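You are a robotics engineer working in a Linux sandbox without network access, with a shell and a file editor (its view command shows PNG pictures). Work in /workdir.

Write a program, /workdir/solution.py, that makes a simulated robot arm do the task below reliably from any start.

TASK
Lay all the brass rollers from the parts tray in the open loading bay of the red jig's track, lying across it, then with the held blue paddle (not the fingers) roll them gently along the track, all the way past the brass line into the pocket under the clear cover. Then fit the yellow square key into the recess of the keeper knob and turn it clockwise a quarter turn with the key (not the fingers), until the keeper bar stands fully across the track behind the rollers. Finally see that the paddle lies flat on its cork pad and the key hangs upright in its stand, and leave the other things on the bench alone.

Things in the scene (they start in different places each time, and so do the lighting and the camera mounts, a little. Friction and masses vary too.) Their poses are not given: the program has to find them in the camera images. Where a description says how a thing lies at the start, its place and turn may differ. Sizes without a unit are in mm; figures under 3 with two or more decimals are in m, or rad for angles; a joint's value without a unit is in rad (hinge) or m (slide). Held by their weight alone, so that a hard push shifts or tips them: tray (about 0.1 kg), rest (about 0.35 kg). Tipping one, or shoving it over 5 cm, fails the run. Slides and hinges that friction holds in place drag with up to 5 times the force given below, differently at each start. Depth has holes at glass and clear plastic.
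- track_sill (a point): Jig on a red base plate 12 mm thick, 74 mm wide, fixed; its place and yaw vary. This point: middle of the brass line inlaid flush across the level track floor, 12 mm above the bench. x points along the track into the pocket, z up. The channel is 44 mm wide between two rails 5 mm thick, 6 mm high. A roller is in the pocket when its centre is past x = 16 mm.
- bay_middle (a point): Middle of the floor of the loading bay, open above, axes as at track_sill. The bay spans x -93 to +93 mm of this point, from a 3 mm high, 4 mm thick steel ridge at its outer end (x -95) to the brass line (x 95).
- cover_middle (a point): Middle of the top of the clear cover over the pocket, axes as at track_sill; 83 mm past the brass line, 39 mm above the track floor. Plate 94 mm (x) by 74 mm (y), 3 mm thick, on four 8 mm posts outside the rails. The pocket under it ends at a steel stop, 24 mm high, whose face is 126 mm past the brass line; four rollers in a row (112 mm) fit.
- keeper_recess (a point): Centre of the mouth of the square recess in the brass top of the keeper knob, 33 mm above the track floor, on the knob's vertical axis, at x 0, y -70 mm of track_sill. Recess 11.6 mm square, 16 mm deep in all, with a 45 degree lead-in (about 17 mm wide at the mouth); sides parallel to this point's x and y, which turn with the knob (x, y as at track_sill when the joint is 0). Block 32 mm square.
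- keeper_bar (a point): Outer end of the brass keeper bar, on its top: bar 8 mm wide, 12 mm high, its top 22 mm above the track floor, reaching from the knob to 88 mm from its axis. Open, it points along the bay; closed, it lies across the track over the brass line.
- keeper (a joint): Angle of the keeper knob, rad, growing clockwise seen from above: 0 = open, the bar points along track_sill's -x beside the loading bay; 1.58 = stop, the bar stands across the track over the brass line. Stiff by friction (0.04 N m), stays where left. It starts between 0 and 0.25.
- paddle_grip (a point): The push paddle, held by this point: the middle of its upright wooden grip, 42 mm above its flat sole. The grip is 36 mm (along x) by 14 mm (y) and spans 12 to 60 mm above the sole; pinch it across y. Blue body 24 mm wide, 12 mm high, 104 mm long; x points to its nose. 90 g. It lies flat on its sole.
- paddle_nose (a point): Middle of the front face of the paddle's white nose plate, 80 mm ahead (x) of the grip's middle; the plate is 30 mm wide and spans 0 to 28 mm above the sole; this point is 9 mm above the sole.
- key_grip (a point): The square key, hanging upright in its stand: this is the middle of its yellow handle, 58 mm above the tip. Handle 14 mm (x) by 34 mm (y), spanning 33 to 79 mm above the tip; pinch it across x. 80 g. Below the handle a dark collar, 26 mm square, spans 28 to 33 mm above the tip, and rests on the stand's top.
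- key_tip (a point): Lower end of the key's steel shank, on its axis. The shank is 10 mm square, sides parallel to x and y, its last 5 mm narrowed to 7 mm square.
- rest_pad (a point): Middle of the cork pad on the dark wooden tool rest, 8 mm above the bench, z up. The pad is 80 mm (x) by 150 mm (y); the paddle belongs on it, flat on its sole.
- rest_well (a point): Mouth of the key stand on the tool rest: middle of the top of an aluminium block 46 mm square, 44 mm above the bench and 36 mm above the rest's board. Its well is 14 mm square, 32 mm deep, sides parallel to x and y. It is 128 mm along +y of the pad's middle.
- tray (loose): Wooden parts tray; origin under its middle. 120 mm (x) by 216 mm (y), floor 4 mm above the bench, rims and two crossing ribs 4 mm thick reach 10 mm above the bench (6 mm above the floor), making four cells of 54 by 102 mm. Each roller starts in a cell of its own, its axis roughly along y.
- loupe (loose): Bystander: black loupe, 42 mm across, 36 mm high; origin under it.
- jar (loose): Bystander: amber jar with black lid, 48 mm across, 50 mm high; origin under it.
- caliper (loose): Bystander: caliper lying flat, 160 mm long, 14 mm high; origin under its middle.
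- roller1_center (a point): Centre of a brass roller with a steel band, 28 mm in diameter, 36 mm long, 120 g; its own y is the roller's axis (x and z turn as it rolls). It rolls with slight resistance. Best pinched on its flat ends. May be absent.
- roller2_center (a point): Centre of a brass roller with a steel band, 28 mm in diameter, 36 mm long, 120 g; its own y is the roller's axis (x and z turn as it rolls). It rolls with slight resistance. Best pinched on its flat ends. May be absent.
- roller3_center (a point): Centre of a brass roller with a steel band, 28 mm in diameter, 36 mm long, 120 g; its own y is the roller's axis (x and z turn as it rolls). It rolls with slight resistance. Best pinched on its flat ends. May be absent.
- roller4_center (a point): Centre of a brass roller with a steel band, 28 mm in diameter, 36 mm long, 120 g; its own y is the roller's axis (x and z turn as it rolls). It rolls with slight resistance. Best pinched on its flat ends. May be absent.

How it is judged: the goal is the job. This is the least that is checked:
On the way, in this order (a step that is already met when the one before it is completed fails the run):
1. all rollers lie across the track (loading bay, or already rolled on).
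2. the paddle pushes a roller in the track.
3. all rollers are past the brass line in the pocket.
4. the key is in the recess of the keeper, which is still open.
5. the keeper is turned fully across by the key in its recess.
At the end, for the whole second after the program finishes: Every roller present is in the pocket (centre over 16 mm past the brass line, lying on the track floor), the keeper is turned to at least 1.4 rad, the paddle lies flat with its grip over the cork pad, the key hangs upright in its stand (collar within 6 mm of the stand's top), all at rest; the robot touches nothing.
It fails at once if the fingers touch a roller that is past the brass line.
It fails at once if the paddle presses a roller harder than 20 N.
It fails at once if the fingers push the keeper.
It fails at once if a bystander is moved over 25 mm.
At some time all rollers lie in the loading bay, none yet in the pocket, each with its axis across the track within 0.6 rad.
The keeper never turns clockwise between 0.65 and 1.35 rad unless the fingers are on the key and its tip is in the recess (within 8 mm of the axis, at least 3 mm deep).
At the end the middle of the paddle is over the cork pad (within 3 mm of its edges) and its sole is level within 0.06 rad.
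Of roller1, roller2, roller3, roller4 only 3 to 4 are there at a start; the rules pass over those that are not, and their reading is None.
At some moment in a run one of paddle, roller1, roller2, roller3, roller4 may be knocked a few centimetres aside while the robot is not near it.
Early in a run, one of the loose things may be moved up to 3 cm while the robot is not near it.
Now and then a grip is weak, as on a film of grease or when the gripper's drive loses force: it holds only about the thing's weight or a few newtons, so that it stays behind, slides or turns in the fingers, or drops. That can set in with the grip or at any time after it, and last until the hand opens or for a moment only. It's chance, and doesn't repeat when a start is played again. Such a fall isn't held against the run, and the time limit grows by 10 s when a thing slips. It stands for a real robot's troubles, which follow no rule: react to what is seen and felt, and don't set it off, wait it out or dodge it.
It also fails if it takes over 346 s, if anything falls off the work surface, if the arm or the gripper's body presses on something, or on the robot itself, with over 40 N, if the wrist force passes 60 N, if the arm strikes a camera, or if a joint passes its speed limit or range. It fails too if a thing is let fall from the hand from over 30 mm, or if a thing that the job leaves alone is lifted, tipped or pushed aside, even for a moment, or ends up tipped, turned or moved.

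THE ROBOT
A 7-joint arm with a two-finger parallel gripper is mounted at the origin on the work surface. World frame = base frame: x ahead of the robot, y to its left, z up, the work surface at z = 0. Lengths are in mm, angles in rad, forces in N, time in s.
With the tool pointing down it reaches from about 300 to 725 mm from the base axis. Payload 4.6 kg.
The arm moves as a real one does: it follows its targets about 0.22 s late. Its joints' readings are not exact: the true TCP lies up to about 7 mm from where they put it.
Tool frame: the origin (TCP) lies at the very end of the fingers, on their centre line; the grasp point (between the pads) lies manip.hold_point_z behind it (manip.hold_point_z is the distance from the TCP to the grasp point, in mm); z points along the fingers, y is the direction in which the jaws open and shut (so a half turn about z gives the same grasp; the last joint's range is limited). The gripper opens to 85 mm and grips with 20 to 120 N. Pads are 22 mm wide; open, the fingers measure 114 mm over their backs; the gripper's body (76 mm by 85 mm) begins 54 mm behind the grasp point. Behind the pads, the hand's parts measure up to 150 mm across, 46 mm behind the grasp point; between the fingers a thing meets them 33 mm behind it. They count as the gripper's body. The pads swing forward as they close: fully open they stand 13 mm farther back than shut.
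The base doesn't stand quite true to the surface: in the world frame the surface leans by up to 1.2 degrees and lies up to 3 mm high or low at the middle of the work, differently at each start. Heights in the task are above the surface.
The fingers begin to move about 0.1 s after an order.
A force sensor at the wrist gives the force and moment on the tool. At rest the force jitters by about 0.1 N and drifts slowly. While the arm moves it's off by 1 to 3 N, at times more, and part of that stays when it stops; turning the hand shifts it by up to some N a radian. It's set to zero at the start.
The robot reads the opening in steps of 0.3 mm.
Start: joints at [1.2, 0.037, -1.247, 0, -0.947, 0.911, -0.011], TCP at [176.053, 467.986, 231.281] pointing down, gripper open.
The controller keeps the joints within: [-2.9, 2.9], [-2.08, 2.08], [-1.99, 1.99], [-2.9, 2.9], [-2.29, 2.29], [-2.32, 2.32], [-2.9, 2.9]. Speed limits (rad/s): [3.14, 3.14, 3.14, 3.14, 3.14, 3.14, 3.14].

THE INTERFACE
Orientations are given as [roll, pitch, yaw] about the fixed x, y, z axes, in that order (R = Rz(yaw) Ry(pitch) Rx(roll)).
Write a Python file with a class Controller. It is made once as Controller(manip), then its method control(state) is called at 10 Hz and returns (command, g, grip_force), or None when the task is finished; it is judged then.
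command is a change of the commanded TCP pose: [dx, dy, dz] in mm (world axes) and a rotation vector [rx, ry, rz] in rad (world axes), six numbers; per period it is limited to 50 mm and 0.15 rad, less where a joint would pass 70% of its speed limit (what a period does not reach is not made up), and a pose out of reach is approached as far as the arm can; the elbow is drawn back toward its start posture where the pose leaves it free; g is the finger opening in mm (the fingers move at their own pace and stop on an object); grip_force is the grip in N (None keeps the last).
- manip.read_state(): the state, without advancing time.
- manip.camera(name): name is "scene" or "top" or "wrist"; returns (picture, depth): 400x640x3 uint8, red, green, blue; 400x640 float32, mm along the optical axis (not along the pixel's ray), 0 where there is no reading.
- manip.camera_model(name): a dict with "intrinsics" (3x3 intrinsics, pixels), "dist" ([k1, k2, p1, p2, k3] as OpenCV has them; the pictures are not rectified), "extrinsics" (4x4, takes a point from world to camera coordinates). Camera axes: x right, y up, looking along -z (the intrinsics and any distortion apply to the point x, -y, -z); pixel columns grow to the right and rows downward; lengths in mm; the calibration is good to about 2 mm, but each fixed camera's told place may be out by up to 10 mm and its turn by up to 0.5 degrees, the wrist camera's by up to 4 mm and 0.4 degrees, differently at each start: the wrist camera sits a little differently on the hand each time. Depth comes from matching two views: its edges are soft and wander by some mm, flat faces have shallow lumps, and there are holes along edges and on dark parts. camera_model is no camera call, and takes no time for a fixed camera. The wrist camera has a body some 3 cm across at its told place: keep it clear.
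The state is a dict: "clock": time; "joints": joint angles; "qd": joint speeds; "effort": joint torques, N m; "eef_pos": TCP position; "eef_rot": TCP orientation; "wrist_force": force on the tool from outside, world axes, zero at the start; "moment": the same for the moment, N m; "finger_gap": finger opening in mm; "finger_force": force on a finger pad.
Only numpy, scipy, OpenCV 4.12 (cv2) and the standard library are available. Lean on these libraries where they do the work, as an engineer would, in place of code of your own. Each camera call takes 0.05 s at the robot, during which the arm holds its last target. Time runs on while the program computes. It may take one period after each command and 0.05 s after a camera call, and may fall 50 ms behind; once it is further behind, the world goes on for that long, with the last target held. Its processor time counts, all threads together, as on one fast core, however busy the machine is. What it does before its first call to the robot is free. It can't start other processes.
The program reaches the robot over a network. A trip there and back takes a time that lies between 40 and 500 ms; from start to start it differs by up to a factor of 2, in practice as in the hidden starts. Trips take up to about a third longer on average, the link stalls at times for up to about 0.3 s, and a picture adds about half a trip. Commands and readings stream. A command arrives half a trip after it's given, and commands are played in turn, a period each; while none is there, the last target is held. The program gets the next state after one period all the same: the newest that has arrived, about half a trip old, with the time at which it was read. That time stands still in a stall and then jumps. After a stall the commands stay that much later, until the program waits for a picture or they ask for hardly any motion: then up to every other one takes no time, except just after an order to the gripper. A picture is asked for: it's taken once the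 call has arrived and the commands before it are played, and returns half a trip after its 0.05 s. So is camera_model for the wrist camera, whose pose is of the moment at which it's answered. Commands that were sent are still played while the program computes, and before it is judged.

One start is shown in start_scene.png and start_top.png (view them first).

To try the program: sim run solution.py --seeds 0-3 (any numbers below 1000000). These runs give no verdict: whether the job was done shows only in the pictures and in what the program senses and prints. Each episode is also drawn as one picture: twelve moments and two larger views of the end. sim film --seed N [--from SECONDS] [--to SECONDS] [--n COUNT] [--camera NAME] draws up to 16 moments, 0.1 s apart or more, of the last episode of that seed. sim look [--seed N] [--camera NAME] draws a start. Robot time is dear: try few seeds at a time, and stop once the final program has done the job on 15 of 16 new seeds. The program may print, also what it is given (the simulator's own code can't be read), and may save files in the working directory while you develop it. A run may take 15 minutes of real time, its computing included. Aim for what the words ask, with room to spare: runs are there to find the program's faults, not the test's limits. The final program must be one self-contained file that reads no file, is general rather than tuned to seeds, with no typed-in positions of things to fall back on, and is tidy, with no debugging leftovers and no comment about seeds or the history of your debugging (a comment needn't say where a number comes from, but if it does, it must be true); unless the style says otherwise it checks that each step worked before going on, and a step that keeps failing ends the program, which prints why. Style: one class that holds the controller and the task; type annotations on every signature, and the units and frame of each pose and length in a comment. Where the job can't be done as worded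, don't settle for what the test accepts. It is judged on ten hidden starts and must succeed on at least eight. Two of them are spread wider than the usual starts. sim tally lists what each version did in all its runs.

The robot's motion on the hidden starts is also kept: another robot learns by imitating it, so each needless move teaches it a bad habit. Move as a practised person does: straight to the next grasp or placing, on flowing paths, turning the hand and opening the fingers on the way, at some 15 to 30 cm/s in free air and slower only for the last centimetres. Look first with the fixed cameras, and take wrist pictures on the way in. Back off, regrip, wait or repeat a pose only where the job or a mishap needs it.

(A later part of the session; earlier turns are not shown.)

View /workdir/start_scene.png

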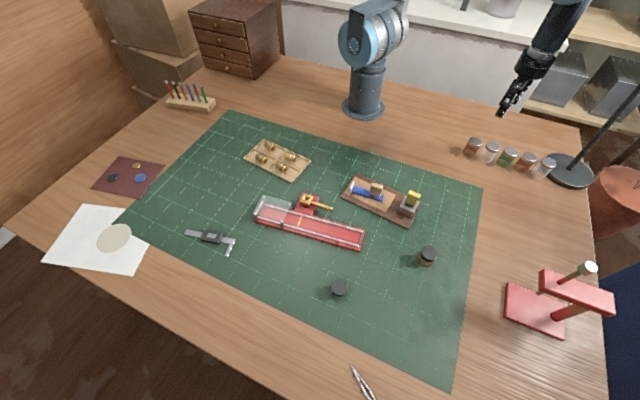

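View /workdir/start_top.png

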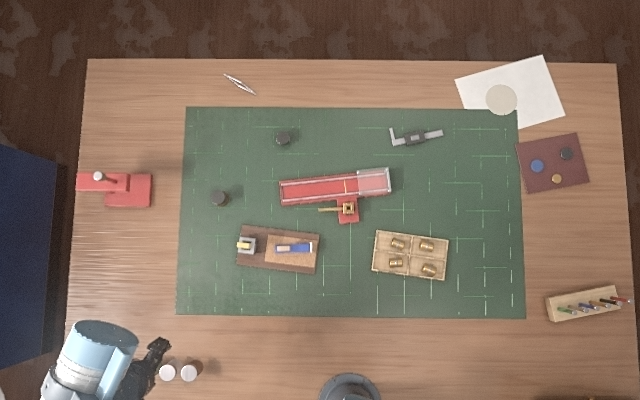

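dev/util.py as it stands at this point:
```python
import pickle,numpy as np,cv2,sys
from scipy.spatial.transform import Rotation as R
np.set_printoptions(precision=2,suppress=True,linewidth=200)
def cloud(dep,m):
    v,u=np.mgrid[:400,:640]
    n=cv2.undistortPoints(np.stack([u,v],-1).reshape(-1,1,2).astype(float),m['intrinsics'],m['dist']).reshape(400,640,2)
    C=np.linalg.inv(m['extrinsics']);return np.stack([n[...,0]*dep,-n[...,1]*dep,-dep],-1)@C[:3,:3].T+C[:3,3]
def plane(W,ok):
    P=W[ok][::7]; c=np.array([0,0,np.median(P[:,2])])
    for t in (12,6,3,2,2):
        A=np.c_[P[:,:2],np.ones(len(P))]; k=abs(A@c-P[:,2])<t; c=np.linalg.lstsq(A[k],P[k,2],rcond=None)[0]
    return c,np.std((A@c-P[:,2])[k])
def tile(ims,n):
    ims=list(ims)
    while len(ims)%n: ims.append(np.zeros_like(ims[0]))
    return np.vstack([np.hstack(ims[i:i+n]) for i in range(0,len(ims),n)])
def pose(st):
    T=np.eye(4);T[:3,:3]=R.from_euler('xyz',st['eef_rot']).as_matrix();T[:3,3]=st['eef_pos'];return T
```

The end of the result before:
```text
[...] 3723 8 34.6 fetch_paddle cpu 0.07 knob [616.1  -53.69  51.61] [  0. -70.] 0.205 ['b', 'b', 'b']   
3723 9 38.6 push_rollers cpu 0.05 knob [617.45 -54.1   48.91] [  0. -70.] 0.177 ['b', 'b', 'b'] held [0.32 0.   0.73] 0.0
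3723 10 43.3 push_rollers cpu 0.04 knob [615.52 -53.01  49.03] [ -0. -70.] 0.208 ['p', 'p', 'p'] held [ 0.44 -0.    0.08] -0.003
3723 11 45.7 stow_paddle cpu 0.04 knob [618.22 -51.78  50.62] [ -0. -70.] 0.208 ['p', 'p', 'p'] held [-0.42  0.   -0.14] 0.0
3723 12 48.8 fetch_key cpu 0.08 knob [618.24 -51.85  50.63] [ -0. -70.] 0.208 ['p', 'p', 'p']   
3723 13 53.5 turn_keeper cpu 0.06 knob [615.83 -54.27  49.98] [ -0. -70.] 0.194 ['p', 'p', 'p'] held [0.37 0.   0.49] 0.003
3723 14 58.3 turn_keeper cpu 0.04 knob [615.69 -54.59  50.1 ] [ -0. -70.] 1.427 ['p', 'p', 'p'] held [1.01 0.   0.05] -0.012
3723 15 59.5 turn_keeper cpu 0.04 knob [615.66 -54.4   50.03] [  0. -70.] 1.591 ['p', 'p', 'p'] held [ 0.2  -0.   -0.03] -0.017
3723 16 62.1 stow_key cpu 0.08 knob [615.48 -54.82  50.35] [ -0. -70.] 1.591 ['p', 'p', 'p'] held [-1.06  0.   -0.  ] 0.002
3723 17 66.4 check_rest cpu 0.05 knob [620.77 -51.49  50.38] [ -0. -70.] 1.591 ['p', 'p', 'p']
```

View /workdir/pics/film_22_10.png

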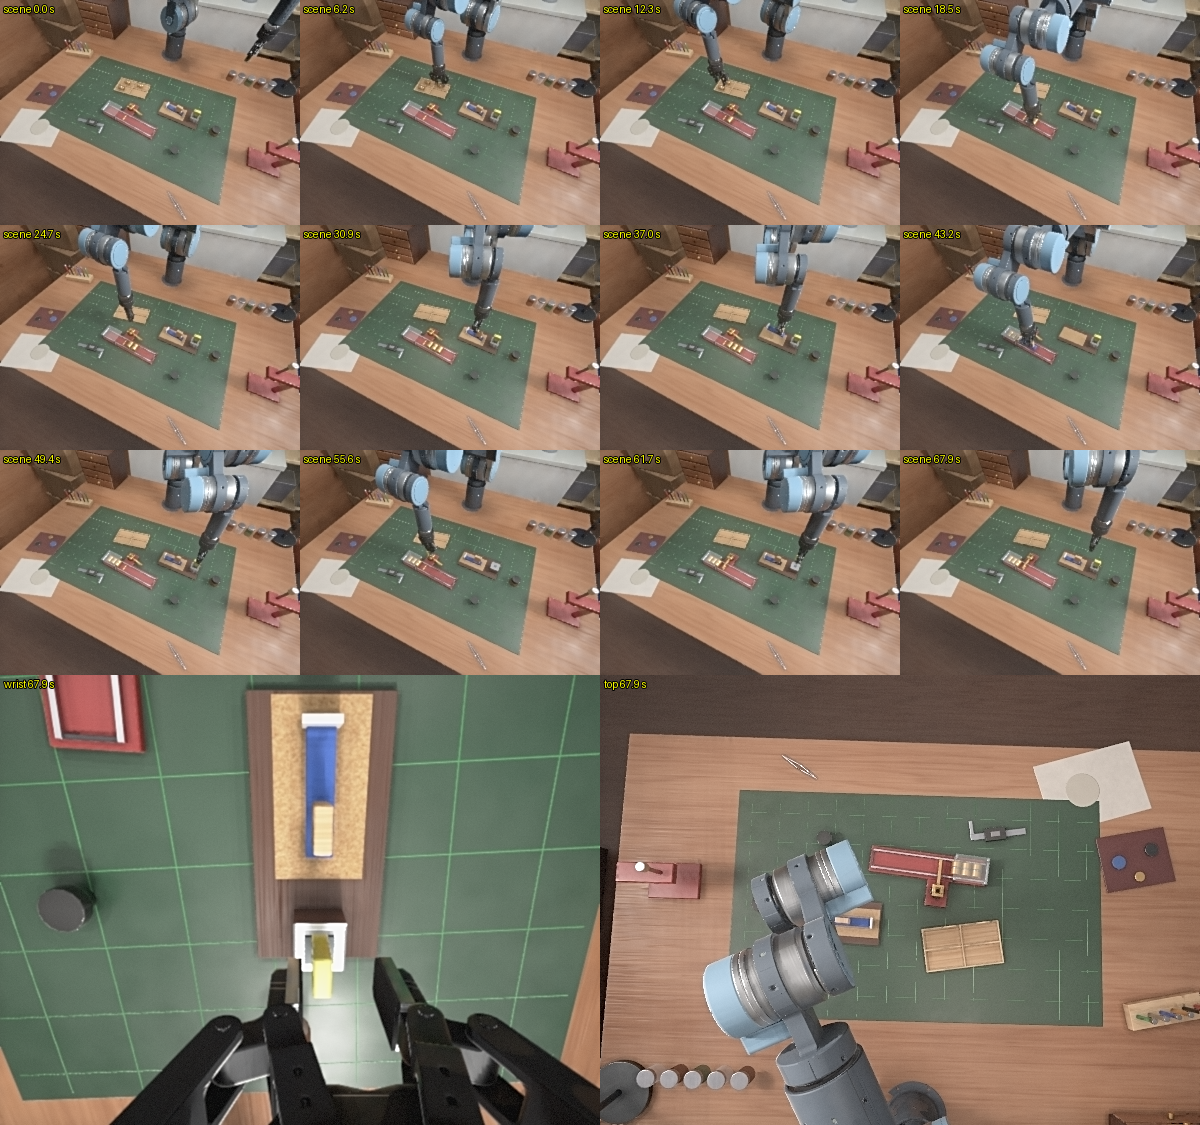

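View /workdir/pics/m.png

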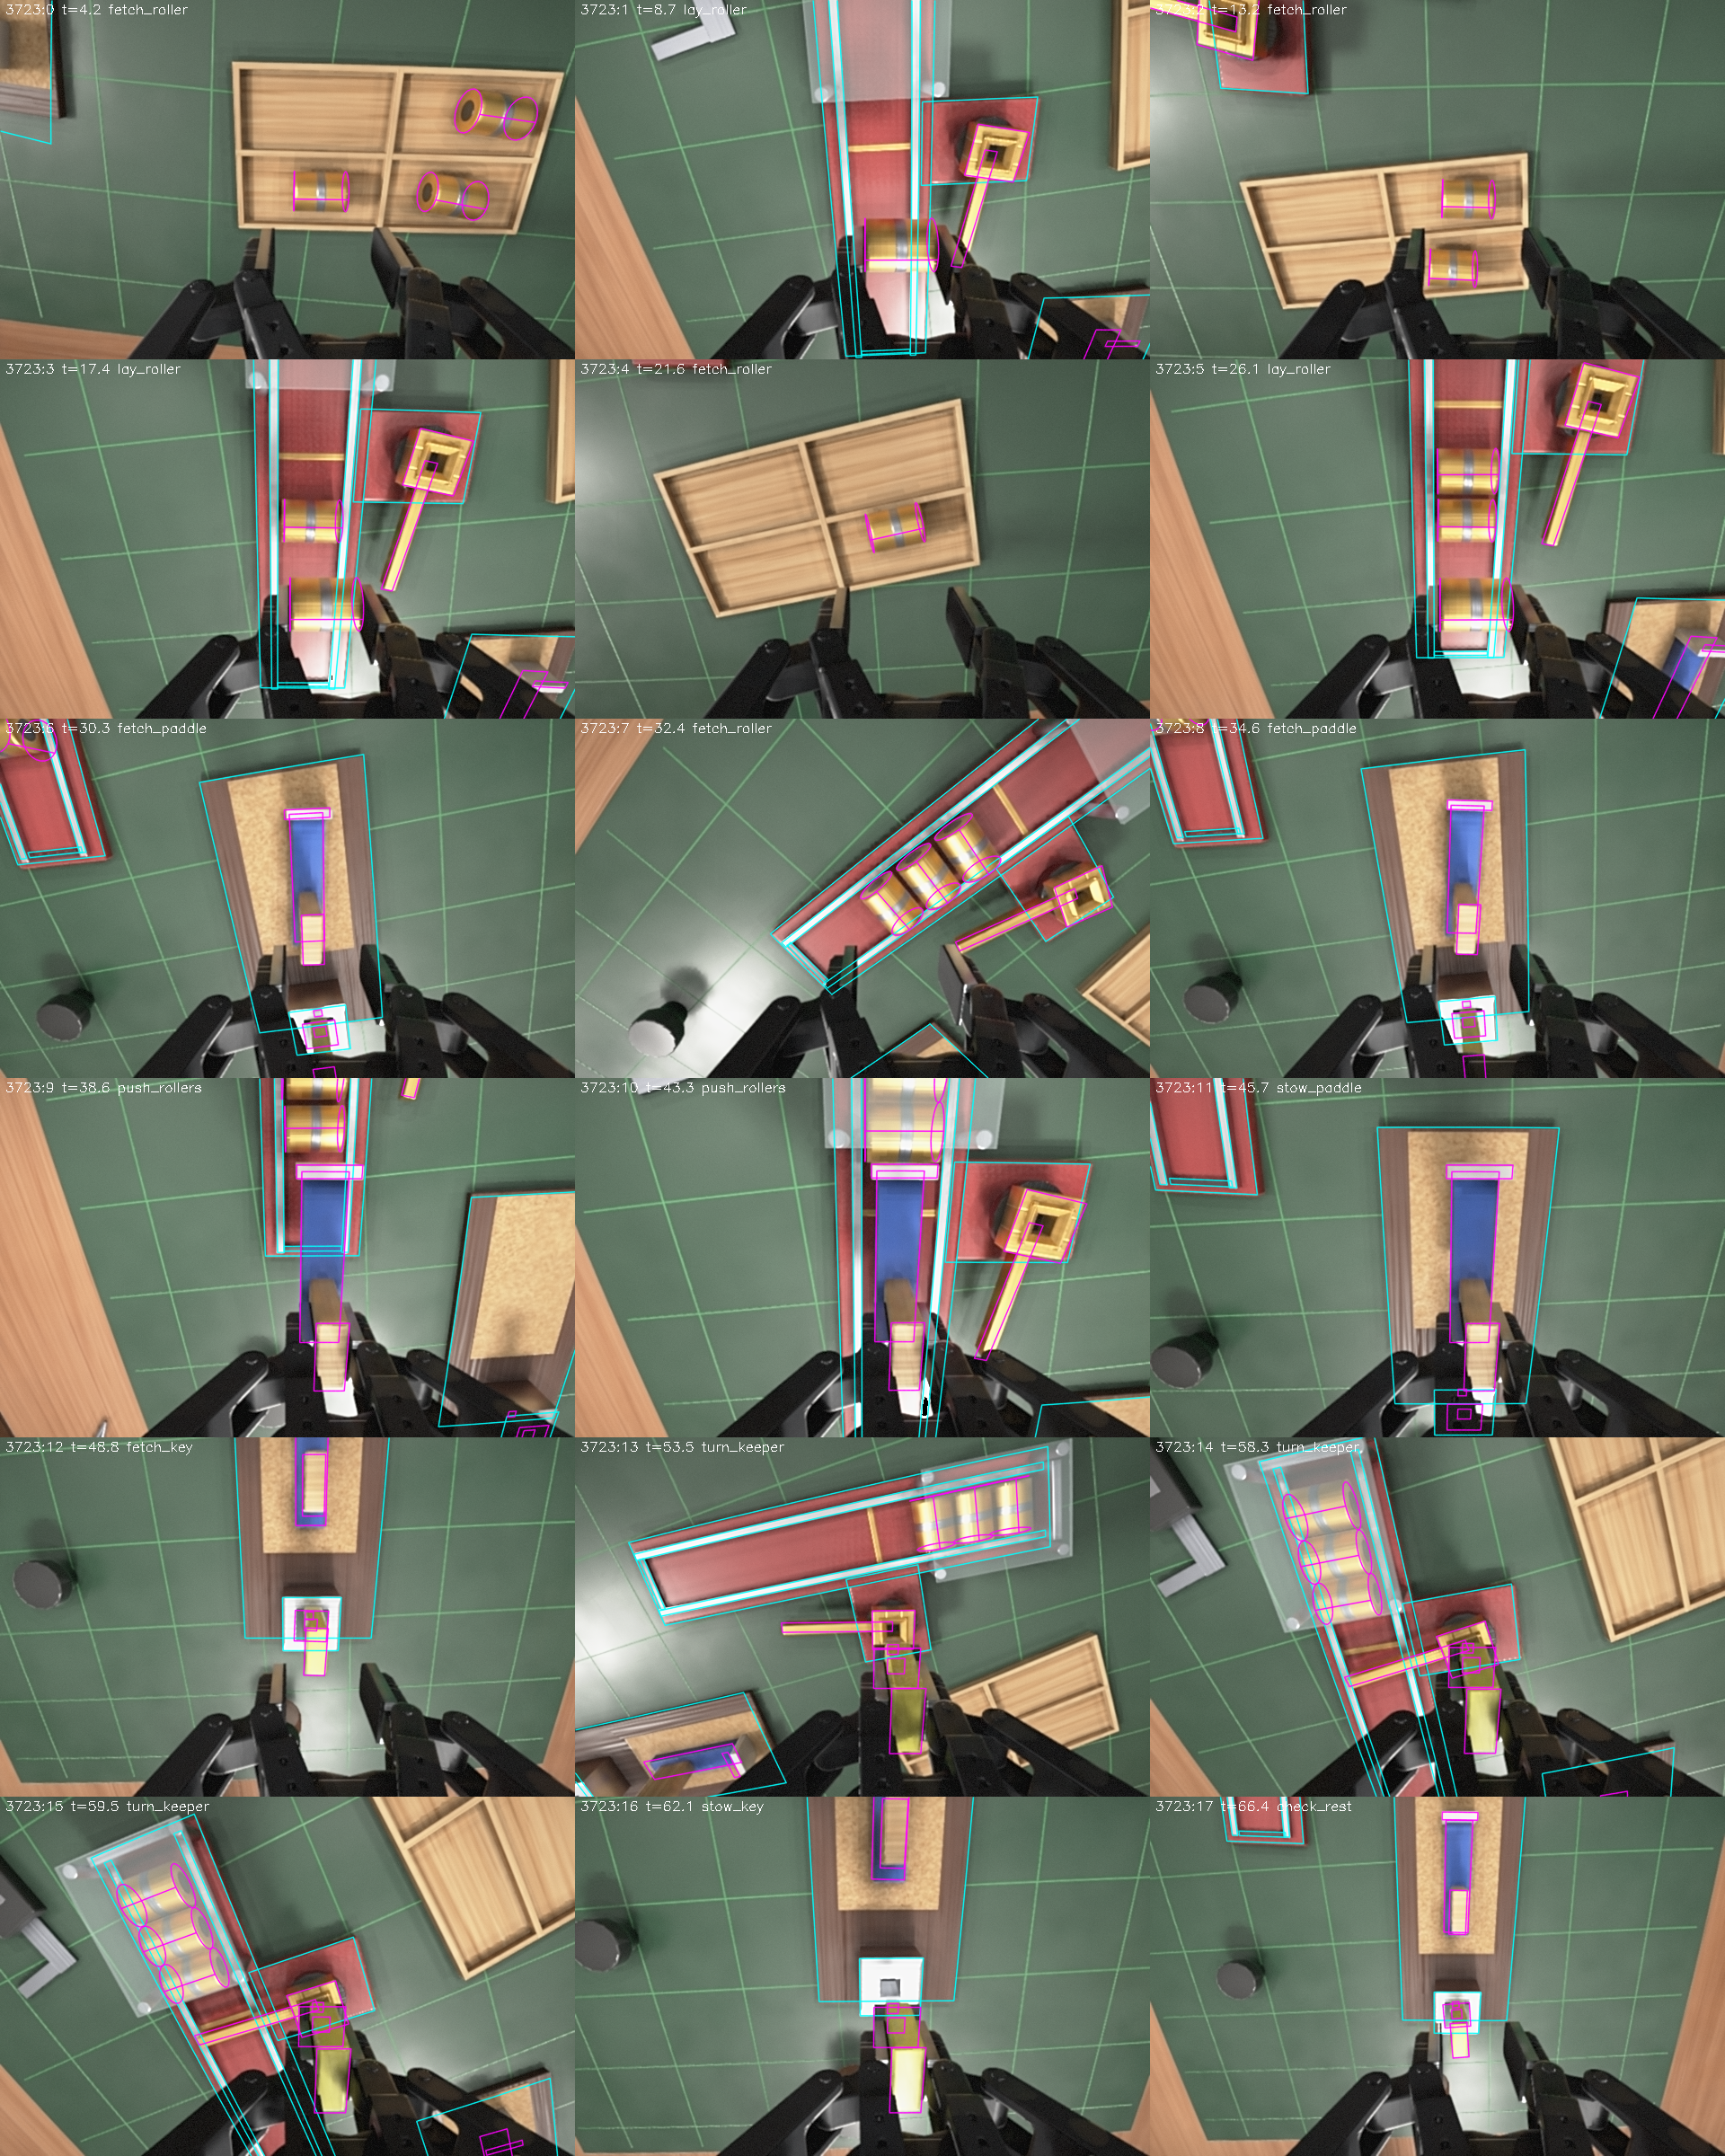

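```bash
cd /workdir; cat > dev/tl.py <<'E'
from util import *
D=pickle.load(open(f'/workdir/data/r_{sys.argv[1]}.pkl','rb'));L=D['log']
if len(sys.argv)>2:
    for st,T,g,n,h in L:
        if float(sys.argv[2])<=st['clock']<=float(sys.argv[3]): print('%.2f'%st['clock'],'/'.join(n[1:3]),st['eef_pos'].round(1),(T[:3,3]-st['eef_pos']).round(1),'%.2f'%st['eef_rot'][2],'F',st['wrist_force'].round(1),'M',st['moment'],'g %.0f %.1f %.0f'%(g,st['finger_gap'],st['finger_force']),h)
else:
    p=None;o=[]
    for st,T,g,n,h in L:
        k=tuple(x for x in n[1:] if x not in('step','wait'))
        if k!=p:
            if p: o.append('%s %.1f'%(p[-1],st['clock']-t0))
            if not p or k[0]!=p[0]: print(', '.join(o));o=['%.1f %s:'%(st['clock'],k[0])]
            p=k;t0=st['clock']
    print(', '.join(o))
E
python3 dev/tl.py 3723; python3 dev/tl.py 3723 53.5 65.5;python3 dev/tl.py 3723 5 7.5; python3 dev/tl.py 3723 40 43.5
```

```text

0.0 fetch_roller:, glide 3.3, settle 0.5, glide 1.0, settle 0.5, grasp 0.5
5.8 lay_roller:, glide 2.0, settle 0.5, glide 1.2, settle 0.4, release 0.3
10.2 fetch_roller:, glide 1.8, settle 0.7, glide 1.2, settle 0.3, grasp 0.5
14.7 lay_roller:, glide 1.9, settle 0.5, glide 1.2, settle 0.4, release 0.3
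18.9 fetch_roller:, glide 1.9, settle 0.5, glide 1.1, settle 0.4, grasp 0.5
23.3 lay_roller:, glide 2.0, settle 0.5, glide 1.1, settle 0.5, release 0.4
27.9 fetch_paddle:, glide 1.5, settle 0.6
30.0 fetch_roller:, glide 1.6, settle 0.5
32.1 fetch_paddle:, glide 1.6, settle 0.5, glide 1.2, settle 0.3, grasp 0.6
36.3 push_rollers:, glide 1.5, settle 0.5, glide 4.5, settle 0.3
43.1 stow_paddle:, glide 1.9, settle 0.4, glide 1.0, settle 0.4, release 0.3
47.0 fetch_key:, glide 1.0, settle 0.4, glide 1.2, settle 0.4, grasp 0.6
50.6 turn_keeper:, glide 2.0, settle 0.6, glide 1.0, insert 1.3, twist 2.2, settle 0.3, twist 0.9, settle 0.3
59.2 stow_key:, glide 2.2, settle 0.4, glide 0.8, insert 1.9, release 0.3
64.8 check_rest:, glide 0.9
53.69 turn_keeper/insert [618.1 -52.4 115.3] [ -1.9  -1.5 -10.3] -0.30 F [ 1.5  0.9 -0.6] M [-0.05  0.04 -0.  ] g 2 13.6 45 key
53.80 turn_keeper/insert [618.2 -52.4 115.3] [ -2.7  -2.1 -18.1] -0.30 F [ 1.2  1.  -0.6] M [-0.03  0.04 -0.  ] g 2 13.6 45 key
53.90 turn_keeper/insert [618.5 -52.5 115.2] [ -3.1  -2.  -21.1] -0.30 F [ 1.1  1.  -0.3] M [-0.04  0.02 -0.01] g 2 13.6 45 key
53.98 turn_keeper/insert [618.3 -52.5 113.8] [ -2.9  -2.  -21.9] -0.30 F [ 1.4  1.  -0.2] M [-0.04  0.03 -0.02] g 2 13.6 45 key
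54.07 turn_keeper/insert [617.7 -52.6 110.4] [ -2.3  -1.8 -20.6] -0.30 F [ 1.3  0.8 -0.3] M [-0.03  0.03 -0.  ] g 2 13.6 45 key
54.20 turn_keeper/insert [616.4 -53.8 102.6] [ -1.   -0.6 -14.1] -0.29 F [ 1.7  1.1 -0.6] M [-0.04  0.04  0.  ] g 2 13.6 45 key
54.31 turn_keeper/insert [615.7 -54.3  97.5] [ -0.4  -0.2 -10.1] -0.29 F [ 1.1  1.4 -0.3] M [-0.05  0.03 -0.  ] g 2 13.6 45 key
54.40 turn_keeper/insert [615.6 -54.4  94.5] [-0.2 -0.  -8.3] -0.29 F [ 1.3  0.9 -0.6] M [-0.04  0.04  0.01] g 2 13.6 45 key
54.50 turn_keeper/insert [615.6 -54.5  92. ] [-0.2  0.1 -7. ] -0.29 F [ 1.1  0.7 -0.5] M [-0.03  0.03  0.01] g 2 13.6 45 key
54.61 turn_keeper/insert [615.5 -54.6  90. ] [-0.1  0.2 -6.2] -0.29 F [ 1.4  0.8 -0.3] M [-0.04  0.04  0.  ] g 2 13.6 45 key
54.71 turn_keeper/insert [615.5 -54.5  88.6] [-0.1  0.1 -6. ] -0.29 F [ 1.5  0.8 -0.3] M [-0.03  0.03 -0.01] g 2 13.6 45 key
54.79 turn_keeper/insert [615.5 -54.4  87.5] [-0.1  0.  -6.1] -0.29 F [ 1.3  1.  -0.5] M [-0.04  0.04 -0.01] g 2 13.6 45 key
54.90 turn_keeper/insert [615.5 -54.3  86.1] [-0.1 -0.1 -5.9] -0.29 F [ 1.6  1.2 -0.3] M [-0.04  0.03  0.01] g 2 13.6 45 key
55.01 turn_keeper/insert [615.5 -54.3  84.8] [-0.1 -0.1 -5.8] -0.29 F [ 1.6  0.9 -0.4] M [-0.04  0.04 -0.01] g 2 13.6 45 key
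55.10 turn_keeper/insert [615.5 -54.3  83.7] [-0.1 -0.1 -5.9] -0.29 F [ 1.4  0.8 -0.5] M [-0.03  0.03  0.  ] g 2 13.6 45 key
55.18 turn_keeper/insert [615.5 -54.2  82.7] [-0.1 -0.1 -5.9] -0.29 F [ 1.3  0.3 -0.8] M [-0.05  0.04  0.01] g 2 13.6 45 key
55.30 turn_keeper/insert [615.4 -54.3  81.3] [-0.  -0.1 -4.5] -0.29 F [ 0.7  0.4 -0.5] M [-0.16  0.17  0.01] g 2 13.6 45 key
55.37 turn_keeper/insert [615.4 -54.3  80.5] [-0.  -0.1 -3.7] -0.29 F [ 0.9  0.3 -0.1] M [-0.13  0.17  0.01] g 2 13.6 45 key
55.51 turn_keeper/twist [615.4 -54.3  78.8] [-0. -0. -2.] -0.29 F [ 0.6  0.4 -0.5] M [-0.11  0.19  0.01] g 2 13.6 45 key
55.60 turn_keeper/twist [615.4 -54.3  77.9] [-0.  -0.  -1.1] -0.29 F [ 0.8  0.3 -0.4] M [-0.1   0.19  0.01] g 2 13.6 45 key
55.70 turn_keeper/twist [615.4 -54.3  77.4] [ 0.  -0.  -0.6] -0.29 F [ 0.5  0.5 -0.3] M [-0.13  0.22  0.02] g 2 13.6 45 key
55.81 turn_keeper/twist [615.4 -54.2  77.2] [ 0.   0.  -0.4] -0.29 F [ 0.2  0.5 -0.2] M [-0.15  0.25  0.01] g 2 13.6 45 key
55.88 turn_keeper/twist [615.4 -54.2  77.1] [ 0.   0.  -0.3] -0.31 F [ 0.2 -0.4 -0.5] M [-0.19  0.3   0.02] g 2 13.6 45 key
55.99 turn_keeper/twist [615.4 -54.2  77. ] [ 0.1  0.  -0.2] -0.35 F [-0.4 -1.4 -0.2] M [-0.42  0.51  0.04] g 2 13.6 45 key
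56.10 turn_keeper/twist [615.3 -54.3  76.9] [ 0.2  0.2 -0.1] -0.42 F [-2.3 -1.4  0.5] M [-0.49  1.03  0.04] g 2 13.6 45 key
56.21 turn_keeper/twist [615.2 -54.3  76.7] [0.4 0.2 0.1] -0.52 F [-3.5 -0.9  1.3] M [-0.49  1.41  0.1 ] g 2 13.6 45 key
56.29 turn_keeper/twist [615.2 -54.3  76.6] [0.4 0.2 0.2] -0.59 F [-3.7 -1.7  2.7] M [-0.51  1.29  0.18] g 2 13.6 46 key
56.41 turn_keeper/twist [615.2 -54.2  76.5] [0.5 0.2 0.2] -0.70 F [-2.7 -1.7  5.8] M [-0.52  1.12  0.19] g 2 13.6 46 key
56.48 turn_keeper/twist [615.2 -54.2  76.5] [0.5 0.2 0.3] -0.77 F [-2.5 -1.7  7.2] M [-0.49  1.08  0.19] g 2 13.6 46 key
56.60 turn_keeper/twist [615.3 -54.2  76.5] [0.5 0.1 0.2] -0.89 F [-1.5 -1.5  5.8] M [-0.49  0.95  0.18] g 2 13.6 46 key
56.68 turn_keeper/twist [615.3 -54.1  76.5] [0.5 0.1 0.3] -0.97 F [-1.8 -1.5  6.8] M [-0.47  0.89  0.18] g 2 13.6 46 key
56.79 turn_keeper/twist [615.3 -54.1  76.5] [0.5 0.1 0.3] -1.08 F [-1.2 -1.4  6.2] M [-0.45  0.9   0.17] g 2 13.6 46 key
56.90 turn_keeper/twist [615.4 -54.   76.5] [0.5 0.  0.3] -1.19 F [-0.8 -1.8  6. ] M [-0.45  0.86  0.17] g 2 13.6 46 key
57.01 turn_keeper/twist [615.5 -54.   76.5] [0.4 0.  0.2] -1.30 F [-0.4 -1.7  5.8] M [-0.42  0.85  0.17] g 2 13.6 46 key
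57.10 turn_keeper/twist [615.5 -54.   76.5] [ 0.4 -0.   0.2] -1.39 F [-0.3 -2.1  5.5] M [-0.44  0.82  0.16] g 2 13.6 46 key
57.21 turn_keeper/twist [615.6 -54.   76.5] [ 0.3 -0.   0.3] -1.49 F [-1.1 -2.   5.6] M [-0.41  0.79  0.15] g 2 13.6 46 key
57.29 turn_keeper/twist [615.7 -54.   76.5] [ 0.3 -0.   0.3] -1.56 F [ 0.  -2.   5.5] M [-0.42  0.79  0.14] g 2 13.6 46 key
57.39 turn_keeper/twist [615.7 -54.   76.5] [ 0.3 -0.   0.3] -1.63 F [-0.3 -2.1  5.4] M [-0.44  0.75  0.13] g 2 13.6 46 key
57.51 turn_keeper/twist [615.7 -54.   76.5] [ 0.2 -0.   0.3] -1.69 F [ 0.2 -2.2  5.6] M [-0.42  0.74  0.13] g 2 13.6 46 key
57.59 turn_keeper/twist [615.8 -54.   76.5] [ 0.2 -0.   0.2] -1.72 F [-0.1 -2.3  5.7] M [-0.43  0.72  0.13] g 2 13.6 46 key
57.70 turn_keeper/look [615.8 -54.   76.5] [ 0.2 -0.   0.3] -1.76 F [-0.5 -2.6  5.8] M [-0.42  0.72  0.12] g 2 13.6 46 key
57.80 turn_keeper/look [615.8 -54.   76.5] [ 0.2 -0.   0.3] -1.79 F [-0.6 -2.5  5.5] M [-0.44  0.71  0.13] g 2 13.6 46 key
57.88 turn_keeper/look [615.8 -54.   76.5] [ 0.1 -0.   0.2] -1.81 F [-0.2 -2.5  5.1] M [-0.43  0.71  0.13] g 2 13.6 46 key
58.00 turn_keeper/twist [615.8 -54.   76.5] [ 0.2 -0.   0.3] -1.83 F [-0.5 -2.5  5.5] M [-0.44  0.7   0.12] g 2 13.6 46 key
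58.40 turn_keeper/twist [615.9 -54.   76.5] [ 0.2 -0.   0.2] -1.85 F [-0.4 -2.9  5.4] M [-0.44  0.76  0.12] g 2 13.6 46 key
58.48 turn_keeper/twist [615.9 -54.   76.5] [ 0.2 -0.1  0.2] -1.85 F [-0.4 -3.   5.6] M [-0.44  0.76  0.11] g 2 13.6 46 key
58.59 turn_keeper/twist [615.9 -54.   76.5] [ 0.2 -0.1  0.3] -1.86 F [-0.3 -2.7  5.2] M [-0.45  0.73  0.11] g 2 13.6 46 key
58.67 turn_keeper/twist [615.9 -54.   76.5] [ 0.3 -0.1  0.2] -1.87 F [-0.5 -2.8  5.2] M [-0.45  0.7   0.12] g 2 13.6 46 key
58.78 turn_keeper/twist [615.9 -54.   76.5] [ 0.3 -0.1  0.2] -1.89 F [-0.2 -2.8  5.3] M [-0.46  0.64  0.12] g 2 13.6 46 key
58.85 turn_keeper/look [615.9 -54.   76.5] [ 0.3 -0.1  0.3] -1.91 F [ 0.  -2.9  4.7] M [-0.47  0.58  0.12] g 2 13.6 46 key
59.00 turn_keeper/look [615.9 -54.   76.5] [ 0.2 -0.1  0.2] -1.95 F [-0.1 -2.8  3. ] M [-0.46  0.61  0.11] g 2 13.6 46 key
59.09 turn_keeper/look [615.9 -54.   76.6] [ 0.2 -0.1  0.2] -1.97 F [-0.4 -2.8  1.9] M [-0.47  0.73  0.1 ] g 2 13.6 46 key
59.19 stow_key/carry_over [615.9 -54.   76.6] [ 0.2 -0.1  3.7] -1.99 F [-0.6 -3.2  0.2] M [-0.48  0.72  0.14] g 2 13.6 45 key
59.57 stow_key/carry_over [616.  -54.   76.7] [ 0.2 -0.1 14. ] -2.00 F [-0.7 -2.7 -4.5] M [-0.44  0.79  0.11] g 2 13.6 45 key
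59.68 stow_key/carry_over [616.  -54.   76.7] [-0.5  3.  30.7] -2.01 F [-1.1 -2.8 -5.5] M [-0.45  0.79  0.11] g 2 13.6 45 key
59.78 stow_key/carry_over [615.9 -54.   76.9] [-4.6 21.  45.2] -2.01 F [ -0.   -2.5 -11.9] M [-0.43  0.57  0.08] g 2 13.6 44 key
59.90 stow_key/carry_over [616.  -54.   80.2] [-10.8  47.6  46.9] -2.01 F [-0.6 -2.9 -8.1] M [-0.42  0.72  0.02] g 2 13.6 44 key
59.98 stow_key/carry_over [616.9 -53.9  86.2] [-18.   74.6  41.3] -2.01 F [ 2.9 -1.3 -1.5] M [ 0.01  0.03 -0.08] g 2 13.6 45 key
60.10 stow_key/carry_over [616.4 -49.9 100.9] [-23.8  97.8  26.5] -2.00 F [ 1.7 -1.6 -1. ] M [-0.05  0.03 -0.07] g 2 13.6 45 key
60.19 stow_key/carry_over [614.  -39.3 112.4] [-27.7 114.2  15.1] -1.99 F [ 2.9 -1.8  0.3] M [-0.07  0.03 -0.07] g 2 13.6 45 key
60.27 stow_key/carry_over [611.  -23.3 120.6] [-31.  125.4   6.9] -1.98 F [ 3.6 -0.7 -0.5] M [-0.04  0.04 -0.06] g 2 13.6 45 key
60.36 stow_key/carry_over [606.4  -3.9 125.2] [-32.6 133.1   2.2] -1.96 F [ 3.9 -0.9 -0.6] M [-0.02  0.06 -0.07] g 2 13.6 45 key
60.47 stow_key/carry_over [600.   23.8 127.8] [-32.5 132.5  -0.4] -1.93 F [ 3.  -1.1 -0.1] M [ 0.    0.06 -0.07] g 2 13.6 45 key
60.60 stow_key/carry_over [591.8  59.3 128.9] [-30.6 124.2  -1.5] -1.89 F [ 2.6 -2.  -1.2] M [ 0.02  0.05 -0.07] g 2 13.6 45 key
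60.70 stow_key/carry_over [585.5  86.2 129.2] [-30.6 124.4  -1.7] -1.86 F [ 2.7  0.6 -0. ] M [-0.    0.05 -0.07] g 2 13.6 45 key
60.77 stow_key/carry_over [580.8 106.5 129.3] [-32.2 131.2  -1.9] -1.83 F [ 1.6 -1.  -1.1] M [ 0.    0.05 -0.06] g 2 13.6 46 key
60.88 stow_key/carry_over [574.  135.8 129.3] [-31.6 129.   -2.3] -1.80 F [ 2.3 -0.1 -0.7] M [ 0.    0.05 -0.05] g 2 13.6 46 key
60.97 stow_key/carry_over [568.2 158.2 129.2] [-31.4 130.2  -3.3] -1.77 F [ 1.7 -0.8 -0.8] M [-0.    0.05 -0.07] g 2 13.6 46 key
61.08 stow_key/carry_over [560.6 189.7 128.9] [-27.7 115.4  -4.8] -1.73 F [ 1.5 -0.6  0.7] M [-0.    0.04 -0.06] g 2 13.6 46 key
61.19 stow_key/carry_over [553.8 219.  128.9] [-22.4  92.5 -10.6] -1.70 F [ 3.3 -0.8 -0.9] M [-0.    0.04 -0.07] g 2 13.6 46 key
61.29 stow_key/carry_over [547.6 245.7 128.6] [-16.1  65.8 -13.9] -1.67 F [ 4.  -0.1  0. ] M [ 0.01  0.06 -0.06] g 2 13.6 46 key
61.36 stow_key/carry_over [543.6 262.5 128.2] [-12.2  49.  -13.5] -1.66 F [ 2.8 -0.1 -0.3] M [ 0.03  0.07 -0.06] g 2 13.6 46 key
61.50 stow_key/carry_over [536.6 291.3 125.9] [ -5.2  20.2 -11.2] -1.63 F [ 2.  -0.2 -1. ] M [ 0.05  0.07 -0.07] g 2 13.6 46 key
61.60 stow_key/carry_over [533.5 302.8 121.9] [-2.   8.7 -7.2] -1.62 F [ 1.7 -0.  -1.2] M [ 0.05  0.05 -0.05] g 2 13.6 46 key
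61.69 stow_key/carry_over [532.  307.6 118.6] [-0.6  4.  -3.9] -1.62 F [ 1.9 -0.3 -1.7] M [ 0.01  0.05 -0.05] g 2 13.6 46 key
61.80 stow_key/insert [532.  310.1 116.9] [-0.8  0.9 -5.3] -1.62 F [ 2.8 -0.6 -1.1] M [ 0.01  0.06 -0.06] g 2 13.6 46 key
62.24 stow_key/insert [531.6 311.7 115.2] [ -1.   -1.6 -12.4] -1.62 F [ 2.6 -0.3 -0.3] M [-0.    0.05 -0.06] g 2 13.6 46 key
62.34 stow_key/insert [531.6 311.7 115.1] [ -1.1  -1.8 -17.6] -1.62 F [ 2.6 -0.2 -0.5] M [-0.01  0.06 -0.06] g 2 13.6 46 key
62.44 stow_key/insert [531.4 311.8 114.2] [ -0.9  -1.8 -19.1] -1.62 F [ 2.7 -0.3 -0.5] M [-0.02  0.04 -0.06] g 2 13.6 46 key
62.54 stow_key/insert [531.1 311.6 110.8] [ -0.5  -1.6 -18.1] -1.61 F [ 2.4  0.2 -0.4] M [ 0.    0.04 -0.05] g 2 13.6 46 key
62.63 stow_key/insert [530.8 310.7 105.9] [ -0.3  -0.7 -14.4] -1.61 F [ 3.   0.2 -0.5] M [-0.    0.06 -0.05] g 2 13.6 46 key
62.73 stow_key/insert [530.7 310.4 101.6] [ -0.2  -0.3 -11.3] -1.61 F [ 2.7 -0.3 -1. ] M [-0.02  0.07 -0.05] g 2 13.6 46 key
62.84 stow_key/insert [530.7 310.3  97.4] [-0.1 -0.3 -8.3] -1.61 F [ 2.9 -0.2 -0.8] M [-0.01  0.05 -0.06] g 2 13.6 46 key
62.93 stow_key/insert [530.6 310.3  95. ] [-0.1 -0.2 -7.1] -1.61 F [ 2.6 -0.3 -1.2] M [-0.    0.06 -0.07] g 2 13.6 46 key
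63.04 stow_key/insert [530.7 310.2  93.1] [-0.1 -0.1 -6.4] -1.61 F [ 2.7 -0.5 -0.8] M [-0.01  0.05 -0.06] g 2 13.6 46 key
63.13 stow_key/insert [530.7 310.2  91.7] [-0.1 -0.1 -6.2] -1.61 F [ 2.3 -0.3 -0.7] M [ 0.01  0.06 -0.06] g 2 13.6 46 key
63.23 stow_key/insert [530.7 310.2  90.4] [-0.1 -0.1 -6.1] -1.61 F [ 2.5 -0.5 -0.5] M [-0.01  0.05 -0.06] g 2 13.6 46 key
63.33 stow_key/insert [530.7 310.2  89.2] [-0.1 -0.1 -6. ] -1.61 F [ 2.3 -0.5 -0.7] M [-0.    0.05 -0.07] g 2 13.6 46 key
63.42 stow_key/insert [530.7 310.2  88. ] [-0.1 -0.1 -6.1] -1.61 F [ 2.4 -0.3 -0.7] M [-0.    0.06 -0.06] g 2 13.6 46 key
63.53 stow_key/insert [530.7 310.2  86.7] [-0.1 -0.1 -6. ] -1.61 F [ 2.6 -0.4 -0.6] M [ 0.    0.07 -0.06] g 2 13.6 46 key
63.63 stow_key/insert [530.7 310.3  85.5] [-0.1 -0.1 -6. ] -1.61 F [ 2.8  0.1 -0.5] M [ 0.    0.05 -0.07] g 2 13.6 46 key
63.73 stow_key/insert [530.7 310.3  84.3] [-0.1 -0.1 -8.2] -1.61 F [ 2.6 -0.1 -0.5] M [-0.01  0.06 -0.06] g 2 13.6 46 key
63.83 stow_key/insert [530.7 310.3  83.2] [ -0.1  -0.  -10.6] -1.61 F [ 2.5 -0.2 -0.5] M [ 0.    0.05 -0.05] g 2 13.6 46 key
63.92 stow_key/insert [530.7 310.3  82. ] [ -0.1  -0.  -12.9] -1.61 F [ 2.5 -0.1 -0.8] M [-0.    0.06 -0.06] g 2 13.6 46 key
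64.04 stow_key/insert [530.7 310.3  80.4] [ -0.1   0.  -14.6] -1.61 F [ 2.5 -0.5 -0.3] M [-0.    0.06 -0.06] g 2 13.6 46 key
64.12 stow_key/insert [530.7 310.4  78.7] [ -0.1  -0.  -13. ] -1.61 F [ 2.5 -0.1 -0.2] M [-0.    0.05 -0.05] g 2 13.6 46 key
64.22 stow_key/insert [530.7 310.4  75.7] [ -0.1  -0.  -10. ] -1.61 F [ 2.7 -0.1 -0.7] M [ 0.    0.07 -0.06] g 2 13.6 46 key
64.33 stow_key/insert [530.7 310.4  71.9] [-0.1 -0.1 -6.2] -1.61 F [ 2.6 -0.1 -0.8] M [-0.    0.05 -0.05] g 2 13.6 46 key
64.43 stow_key/insert [530.7 310.4  68.8] [-0.  -0.1 -3.1] -1.61 F [ 2.6 -0.4 -0.5] M [ 0.02  0.05 -0.05] g 2 13.6 46 key
64.54 stow_key/release [530.7 310.4  67. ] [-0.  -0.1 -1.3] -1.61 F [ 2.4 -0.1 -0.6] M [ 0.    0.07 -0.05] g 34 13.6 46 None
64.64 stow_key/release [530.7 310.5  66.4] [-0.1 -0.2 -0.7] -1.61 F [ 2.7 -0.3 -0.6] M [ 0.    0.06 -0.07] g 34 13.6 46 None
64.73 stow_key/release [530.8 310.5  66.2] [-0.1 -0.2 -0.5] -1.61 F [ 2.6 -0.3 -0.5] M [-0.    0.05 -0.06] g 34 13.6 46 None
64.83 check_rest/travel [530.8 310.5  66.1] [-0.2 -0.2  2.9] -1.61 F [ 2.8 -0.2  0.3] M [ 0.    0.05 -0.05] g 34 17.1 0 None
64.94 check_rest/travel [530.8 310.5  66.1] [-0.2 -0.3 12.9] -1.61 F [ 2.6 -0.2  0.5] M [ 0.    0.06 -0.05] g 34 32.6 0 None
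65.02 check_rest/travel [530.8 310.5  66.1] [-0.3 -0.5 29.6] -1.61 F [ 2.6 -0.1  0.2] M [ 0.    0.07 -0.07] g 34 33.6 0 None
65.14 check_rest/travel [530.8 310.5  66. ] [-0.6 -6.  52. ] -1.61 F [ 2.6 -0.1  0.3] M [ 0.    0.06 -0.05] g 34 33.6 0 None
65.23 check_rest/travel [530.8 310.5  67.1] [ -1.2 -20.5  73.8] -1.61 F [ 2.5 -0.1 -0.3] M [ 0.01  0.07 -0.06] g 34 33.6 0 None
65.34 check_rest/travel [530.5 310.4  74.6] [ -1.6 -35.4  84.1] -1.61 F [ 2.5 -0.2 -1.3] M [-0.    0.05 -0.06] g 34 33.6 0 None
65.42 check_rest/travel [530.5 310.2  85. ] [ -2.  -46.2  86.2] -1.61 F [ 2.7  0.  -1.2] M [ 0.01  0.06 -0.06] g 34 33.6 0 None
5.04 fetch_roller/grasp [430.4 -83.4  27.4] [ 0.2 -0.2 -9.5] 0.11 F [ 0.7  0.2 -0.3] M [-0.04  0.01 -0.  ] g 52 52.1 0 None
5.15 fetch_roller/grasp [430.5 -83.4  23.6] [ 0.1 -0.2 -5.7] 0.11 F [ 0.4  0.7 -0.3] M [-0.04  0.02  0.01] g 52 52.1 0 None
5.24 fetch_roller/grasp [430.7 -83.5  22.1] [-0.1 -0.2 -4.2] 0.11 F [0.6 0.9 0.2] M [-0.03  0.02  0.01] g 52 52.1 0 None
5.35 fetch_roller/grasp [430.8 -83.5  20.2] [-0.2 -0.2 -2.3] 0.11 F [ 1.   0.8 -0.4] M [-0.03  0.01  0.01] g 24 52.1 0 None
5.46 fetch_roller/grasp [430.7 -83.5  19. ] [-0.1 -0.2 -1.1] 0.11 F [ 0.9  0.8 -0.2] M [-0.04  0.01  0.01] g 24 52.1 0 None
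5.54 fetch_roller/grasp [430.7 -83.5  18.6] [-0.1 -0.2 -0.6] 0.11 F [0.9 0.9 0. ] M [-0.03  0.01  0.  ] g 24 52.1 0 None
5.54 fetch_roller/grasp [430.7 -83.5  18.6] [-0.1 -0.2 -0.6] 0.11 F [0.9 0.9 0. ] M [-0.03  0.01  0.  ] g 24 52.1 0 None
5.76 fetch_roller/grasp [430.8 -83.5  18.3] [-0.2 -0.1 -0.4] 0.11 F [-0.4  0.6 18.6] M [-0.14  0.34  0.  ] g 24 35.2 40 None
5.83 lay_roller/carry_over [430.9 -83.5  18.4] [-0.3 -0.1  2.8] 0.11 F [-1.5  1.8 17.3] M [0.15 0.53 0.  ] g 24 35.2 40 roller
5.96 lay_roller/carry_over [430.9 -83.5  18.4] [-0.2 -0.2 12.4] 0.11 F [-1.3  1.8 17.2] M [0.16 0.52 0.  ] g 24 35.2 40 roller
6.06 lay_roller/carry_over [430.9 -83.5  18.4] [ 0.2 -0.2 28.5] 0.11 F [-1.4  1.9 17.5] M [0.15 0.52 0.  ] g 24 35.2 40 roller
6.16 lay_roller/carry_over [430.9 -83.5  18.4] [ 7.4  1.4 49.5] 0.11 F [-1.6  1.8 15.6] M [ 0.15  0.53 -0.01] g 24 35.2 40 roller
6.26 lay_roller/carry_over [430.9 -83.5  19. ] [26.1  5.7 62.8] 0.11 F [ 1.   0.7 -2. ] M [-0.04 -0.    0.  ] g 24 35.0 40 roller
6.36 lay_roller/carry_over [430.4 -83.4  24.3] [45.7 10.1 62. ] 0.11 F [ 1.   1.2 -2.7] M [-0.02  0.01 -0.  ] g 24 35.0 40 roller
6.46 lay_roller/carry_over [431.1 -83.4  35.4] [62.6 14.2 51.6] 0.10 F [ 0.1  0.5 -0.9] M [-0.03  0.04  0.01] g 24 35.0 40 roller
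6.56 lay_roller/carry_over [435.2 -82.8  51.2] [74.7 17.4 35.8] 0.05 F [-0.6  0.7 -1.5] M [-0.04  0.07  0.01] g 24 35.0 40 roller
6.64 lay_roller/carry_over [443.3 -81.1  64.7] [82.1 19.4 22.3] -0.01 F [ 1.5  1.7 -1.3] M [-0.04  0.06  0.01] g 24 35.0 40 roller
6.76 lay_roller/carry_over [460.4 -77.3  78. ] [80.1 19.3  9. ] -0.13 F [ 0.5  0.6 -0.8] M [-0.05  0.03  0.01] g 24 35.0 40 roller
6.85 lay_roller/carry_over [475.7 -73.9  83.6] [79.7 19.4  3.4] -0.24 F [0.9 1.2 0.1] M [-0.02  0.02 -0.01] g 24 35.0 40 roller
6.94 lay_roller/carry_over [490.9 -70.3  86.2] [79.6 19.4  0.7] -0.35 F [ 1.6  0.6 -0.1] M [-0.03  0.01 -0.01] g 24 35.0 40 roller
7.05 lay_roller/carry_over [508.4 -66.1  87.5] [77.6 18.9 -0.6] -0.48 F [ 2.6  1.4 -0.9] M [-0.02  0.02 -0.02] g 24 35.0 40 roller
7.15 lay_roller/carry_over [524.  -62.5  87.9] [78.3 19.1 -1. ] -0.61 F [ 2.6  0.5 -2.5] M [-0.04  0.02 -0.  ] g 24 35.0 40 roller
7.24 lay_roller/carry_over [538.  -59.2  88. ] [81.7 19.9 -1.3] -0.72 F [ 1.8 -0.1 -1.7] M [-0.03  0.02 -0.01] g 24 35.0 40 roller
7.34 lay_roller/carry_over [553.1 -55.6  88.1] [86.1 21.1 -1.7] -0.85 F [ 1.8  0.5 -1. ] M [-0.02  0.04 -0.01] g 24 35.0 40 roller
7.46 lay_roller/carry_over [571.  -51.5  88.1] [89.4 21.9 -2.6] -0.99 F [ 2.1  1.2 -1.8] M [-0.01  0.04 -0.04] g 24 35.0 40 roller
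40.09 push_rollers/glide [704.8 122.2  48. ] [ -2.6 -24.9  -0.5] -1.67 F [ 2.2 -0.6 -0.8] M [ 0.02  0.04 -0.06] g 2 13.1 68 paddle
40.17 push_rollers/glide [704.4 118.2  47.9] [ -2.7 -26.2  -0.5] -1.67 F [ 2.8 -0.1 -1.1] M [ 0.02  0.05 -0.05] g 2 13.1 68 paddle
40.27 push_rollers/glide [703.8 112.4  47.9] [ -2.6 -25.8  -0.5] -1.67 F [ 2.5 -0.5 -1.2] M [ 0.03  0.06 -0.07] g 2 13.1 68 paddle
40.39 push_rollers/glide [703.2 106.1  47.8] [ -2.6 -24.9  -0.5] -1.67 F [ 2.5 -0.8 -0.9] M [ 0.04  0.04 -0.06] g 2 13.1 68 paddle
40.50 push_rollers/glide [702.6 100.3  47.8] [ -2.5 -24.5  -0.5] -1.67 F [ 2.2 -0.3 -1.1] M [ 0.02  0.05 -0.05] g 2 13.1 68 paddle
40.58 push_rollers/glide [702.2  95.8  47.7] [ -2.6 -25.4  -0.5] -1.67 F [ 2.6 -0.1 -0.8] M [ 0.01  0.04 -0.07] g 2 13.1 68 paddle
40.68 push_rollers/glide [701.7  90.4  47.7] [ -2.6 -25.4  -0.5] -1.67 F [ 2.5 -0.4 -0.3] M [ 0.02  0.03 -0.06] g 2 13.1 68 paddle
40.78 push_rollers/glide [701.2  85.   47.6] [ -2.6 -25.4  -0.5] -1.67 F [ 2.3 -0.1 -0.7] M [ 0.02  0.04 -0.06] g 2 13.1 68 paddle
40.88 push_rollers/glide [700.7  80.1  47.6] [ -2.6 -25.8  -0.5] -1.67 F [ 2.3 -0.3 -1.3] M [ 0.02  0.04 -0.04] g 2 13.1 68 paddle
40.98 push_rollers/glide [700.1  74.4  47.5] [ -2.6 -25.6  -0.5] -1.67 F [ 2.1 -0.7 -1.2] M [ 0.01  0.04 -0.07] g 2 13.1 68 paddle
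41.10 push_rollers/glide [699.6  68.6  47.5] [ -2.5 -25.1  -0.5] -1.67 F [ 2.4 -0.5 -0.8] M [ 0.03  0.04 -0.07] g 2 13.1 68 paddle
41.18 push_rollers/glide [699.2  64.2  47.5] [ -2.6 -26.1  -0.5] -1.67 F [ 2.7 -0.3 -1.3] M [ 0.04  0.05 -0.05] g 2 13.1 68 paddle
41.26 push_rollers/glide [698.8  60.2  47.4] [ -2.8 -27.5  -0.5] -1.67 F [ 2.8 -0.8 -0.7] M [ 0.03  0.03 -0.06] g 2 13.1 68 paddle
41.40 push_rollers/glide [698.1  52.7  47.4] [ -2.6 -25.4  -0.5] -1.67 F [ 1.9 -0.6 -1.8] M [ 0.01  0.03 -0.05] g 2 13.1 68 paddle
41.50 push_rollers/glide [697.6  47.3  47.3] [ -2.6 -25.4  -0.5] -1.67 F [ 2.7 -0.5 -1.4] M [ 0.03  0.06 -0.06] g 2 13.1 68 paddle
41.59 push_rollers/glide [697.1  42.4  47.3] [ -2.6 -25.9  -0.5] -1.67 F [ 2.5 -1.1 -1.4] M [ 0.02  0.06 -0.06] g 2 13.1 68 paddle
41.68 push_rollers/glide [696.6  37.5  47.2] [ -2.4 -24.4  -0.4] -1.67 F [ 2.6 -1.  -1.5] M [ 0.03  0.04 -0.06] g 2 13.1 68 paddle
41.80 push_rollers/glide [696.   31.2  47.2] [ -2.1 -20.6  -0.4] -1.67 F [ 2.8 -0.  -1.6] M [ 0.03  0.04 -0.07] g 2 13.1 68 paddle
41.90 push_rollers/glide [695.5  25.8  47.1] [ -1.8 -17.6  -0.4] -1.67 F [ 2.3 -0.4 -1. ] M [ 0.02  0.05 -0.07] g 2 13.1 68 paddle
42.00 push_rollers/glide [695.   20.7  47.1] [ -1.5 -14.9  -0.4] -1.67 F [ 2.9 -0.3 -0.8] M [-0.    0.05 -0.06] g 2 13.1 68 paddle
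42.07 push_rollers/glide [694.7  17.7  47.1] [ -1.5 -14.4  -0.4] -1.67 F [ 2.8 -0.3 -0.7] M [ 0.    0.05 -0.06] g 2 13.1 68 paddle
42.20 push_rollers/glide [694.3  13.1  47. ] [ -1.3 -12.2  -0.3] -1.67 F [ 2.8 -0.5 -1.2] M [-0.01  0.04 -0.06] g 2 13.1 68 paddle
42.29 push_rollers/glide [694.   10.6  47. ] [ -1.3 -12.2  -0.3] -1.67 F [ 2.3 -0.2 -1.1] M [ 0.01  0.05 -0.06] g 2 13.1 68 paddle
42.38 push_rollers/glide [693.8   8.4  47. ] [ -1.3 -12.5  -0.3] -1.67 F [ 2.5 -0.3 -1.2] M [ 0.02  0.04 -0.05] g 2 13.1 68 paddle
42.50 push_rollers/glide [693.5   5.3  47. ] [ -1.2 -11.8  -0.3] -1.67 F [ 2.2 -0.3 -1. ] M [ 0.01  0.05 -0.06] g 2 13.1 68 paddle
42.60 push_rollers/glide [693.3   2.8  46.9] [ -1.2 -11.8  -0.3] -1.67 F [ 2.7 -0.4 -1.3] M [-0.01  0.05 -0.06] g 2 13.1 68 paddle
42.69 push_rollers/glide [693.1   0.5  46.9] [ -1.2 -11.2  -0.3] -1.67 F [ 2.5 -0.2 -1.4] M [ 0.01  0.06 -0.06] g 2 13.1 68 paddle
42.78 push_rollers/look [692.8  -1.7  46.9] [-0.9 -8.9 -0.3] -1.67 F [ 2.4 -0.8 -0.9] M [ 0.02  0.05 -0.05] g 2 13.1 68 paddle
42.87 push_rollers/look [692.7  -3.8  46.9] [-0.7 -6.8 -0.3] -1.67 F [ 2.7 -0.2 -1.2] M [ 0.01  0.06 -0.06] g 2 13.1 68 paddle
42.99 push_rollers/look [692.4  -6.8  46.8] [-0.5 -3.8 -0.3] -1.67 F [ 2.3 -0.1 -1. ] M [ 0.01  0.05 -0.06] g 2 13.1 68 paddle
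43.08 stow_paddle/carry_over [692.2  -8.6  46.8] [-0.2 -1.4  2.9] -1.67 F [ 2.4 -0.2 -1.1] M [-0.    0.05 -0.06] g 2 13.1 68 paddle
43.47 stow_paddle/carry_over [692.  -10.4  46.8] [ 0.1  2.4 12.4] -1.67 F [ 2.6 -0.4 -1.2] M [ 0.01  0.04 -0.05] g 2 13.1 68 paddle
```

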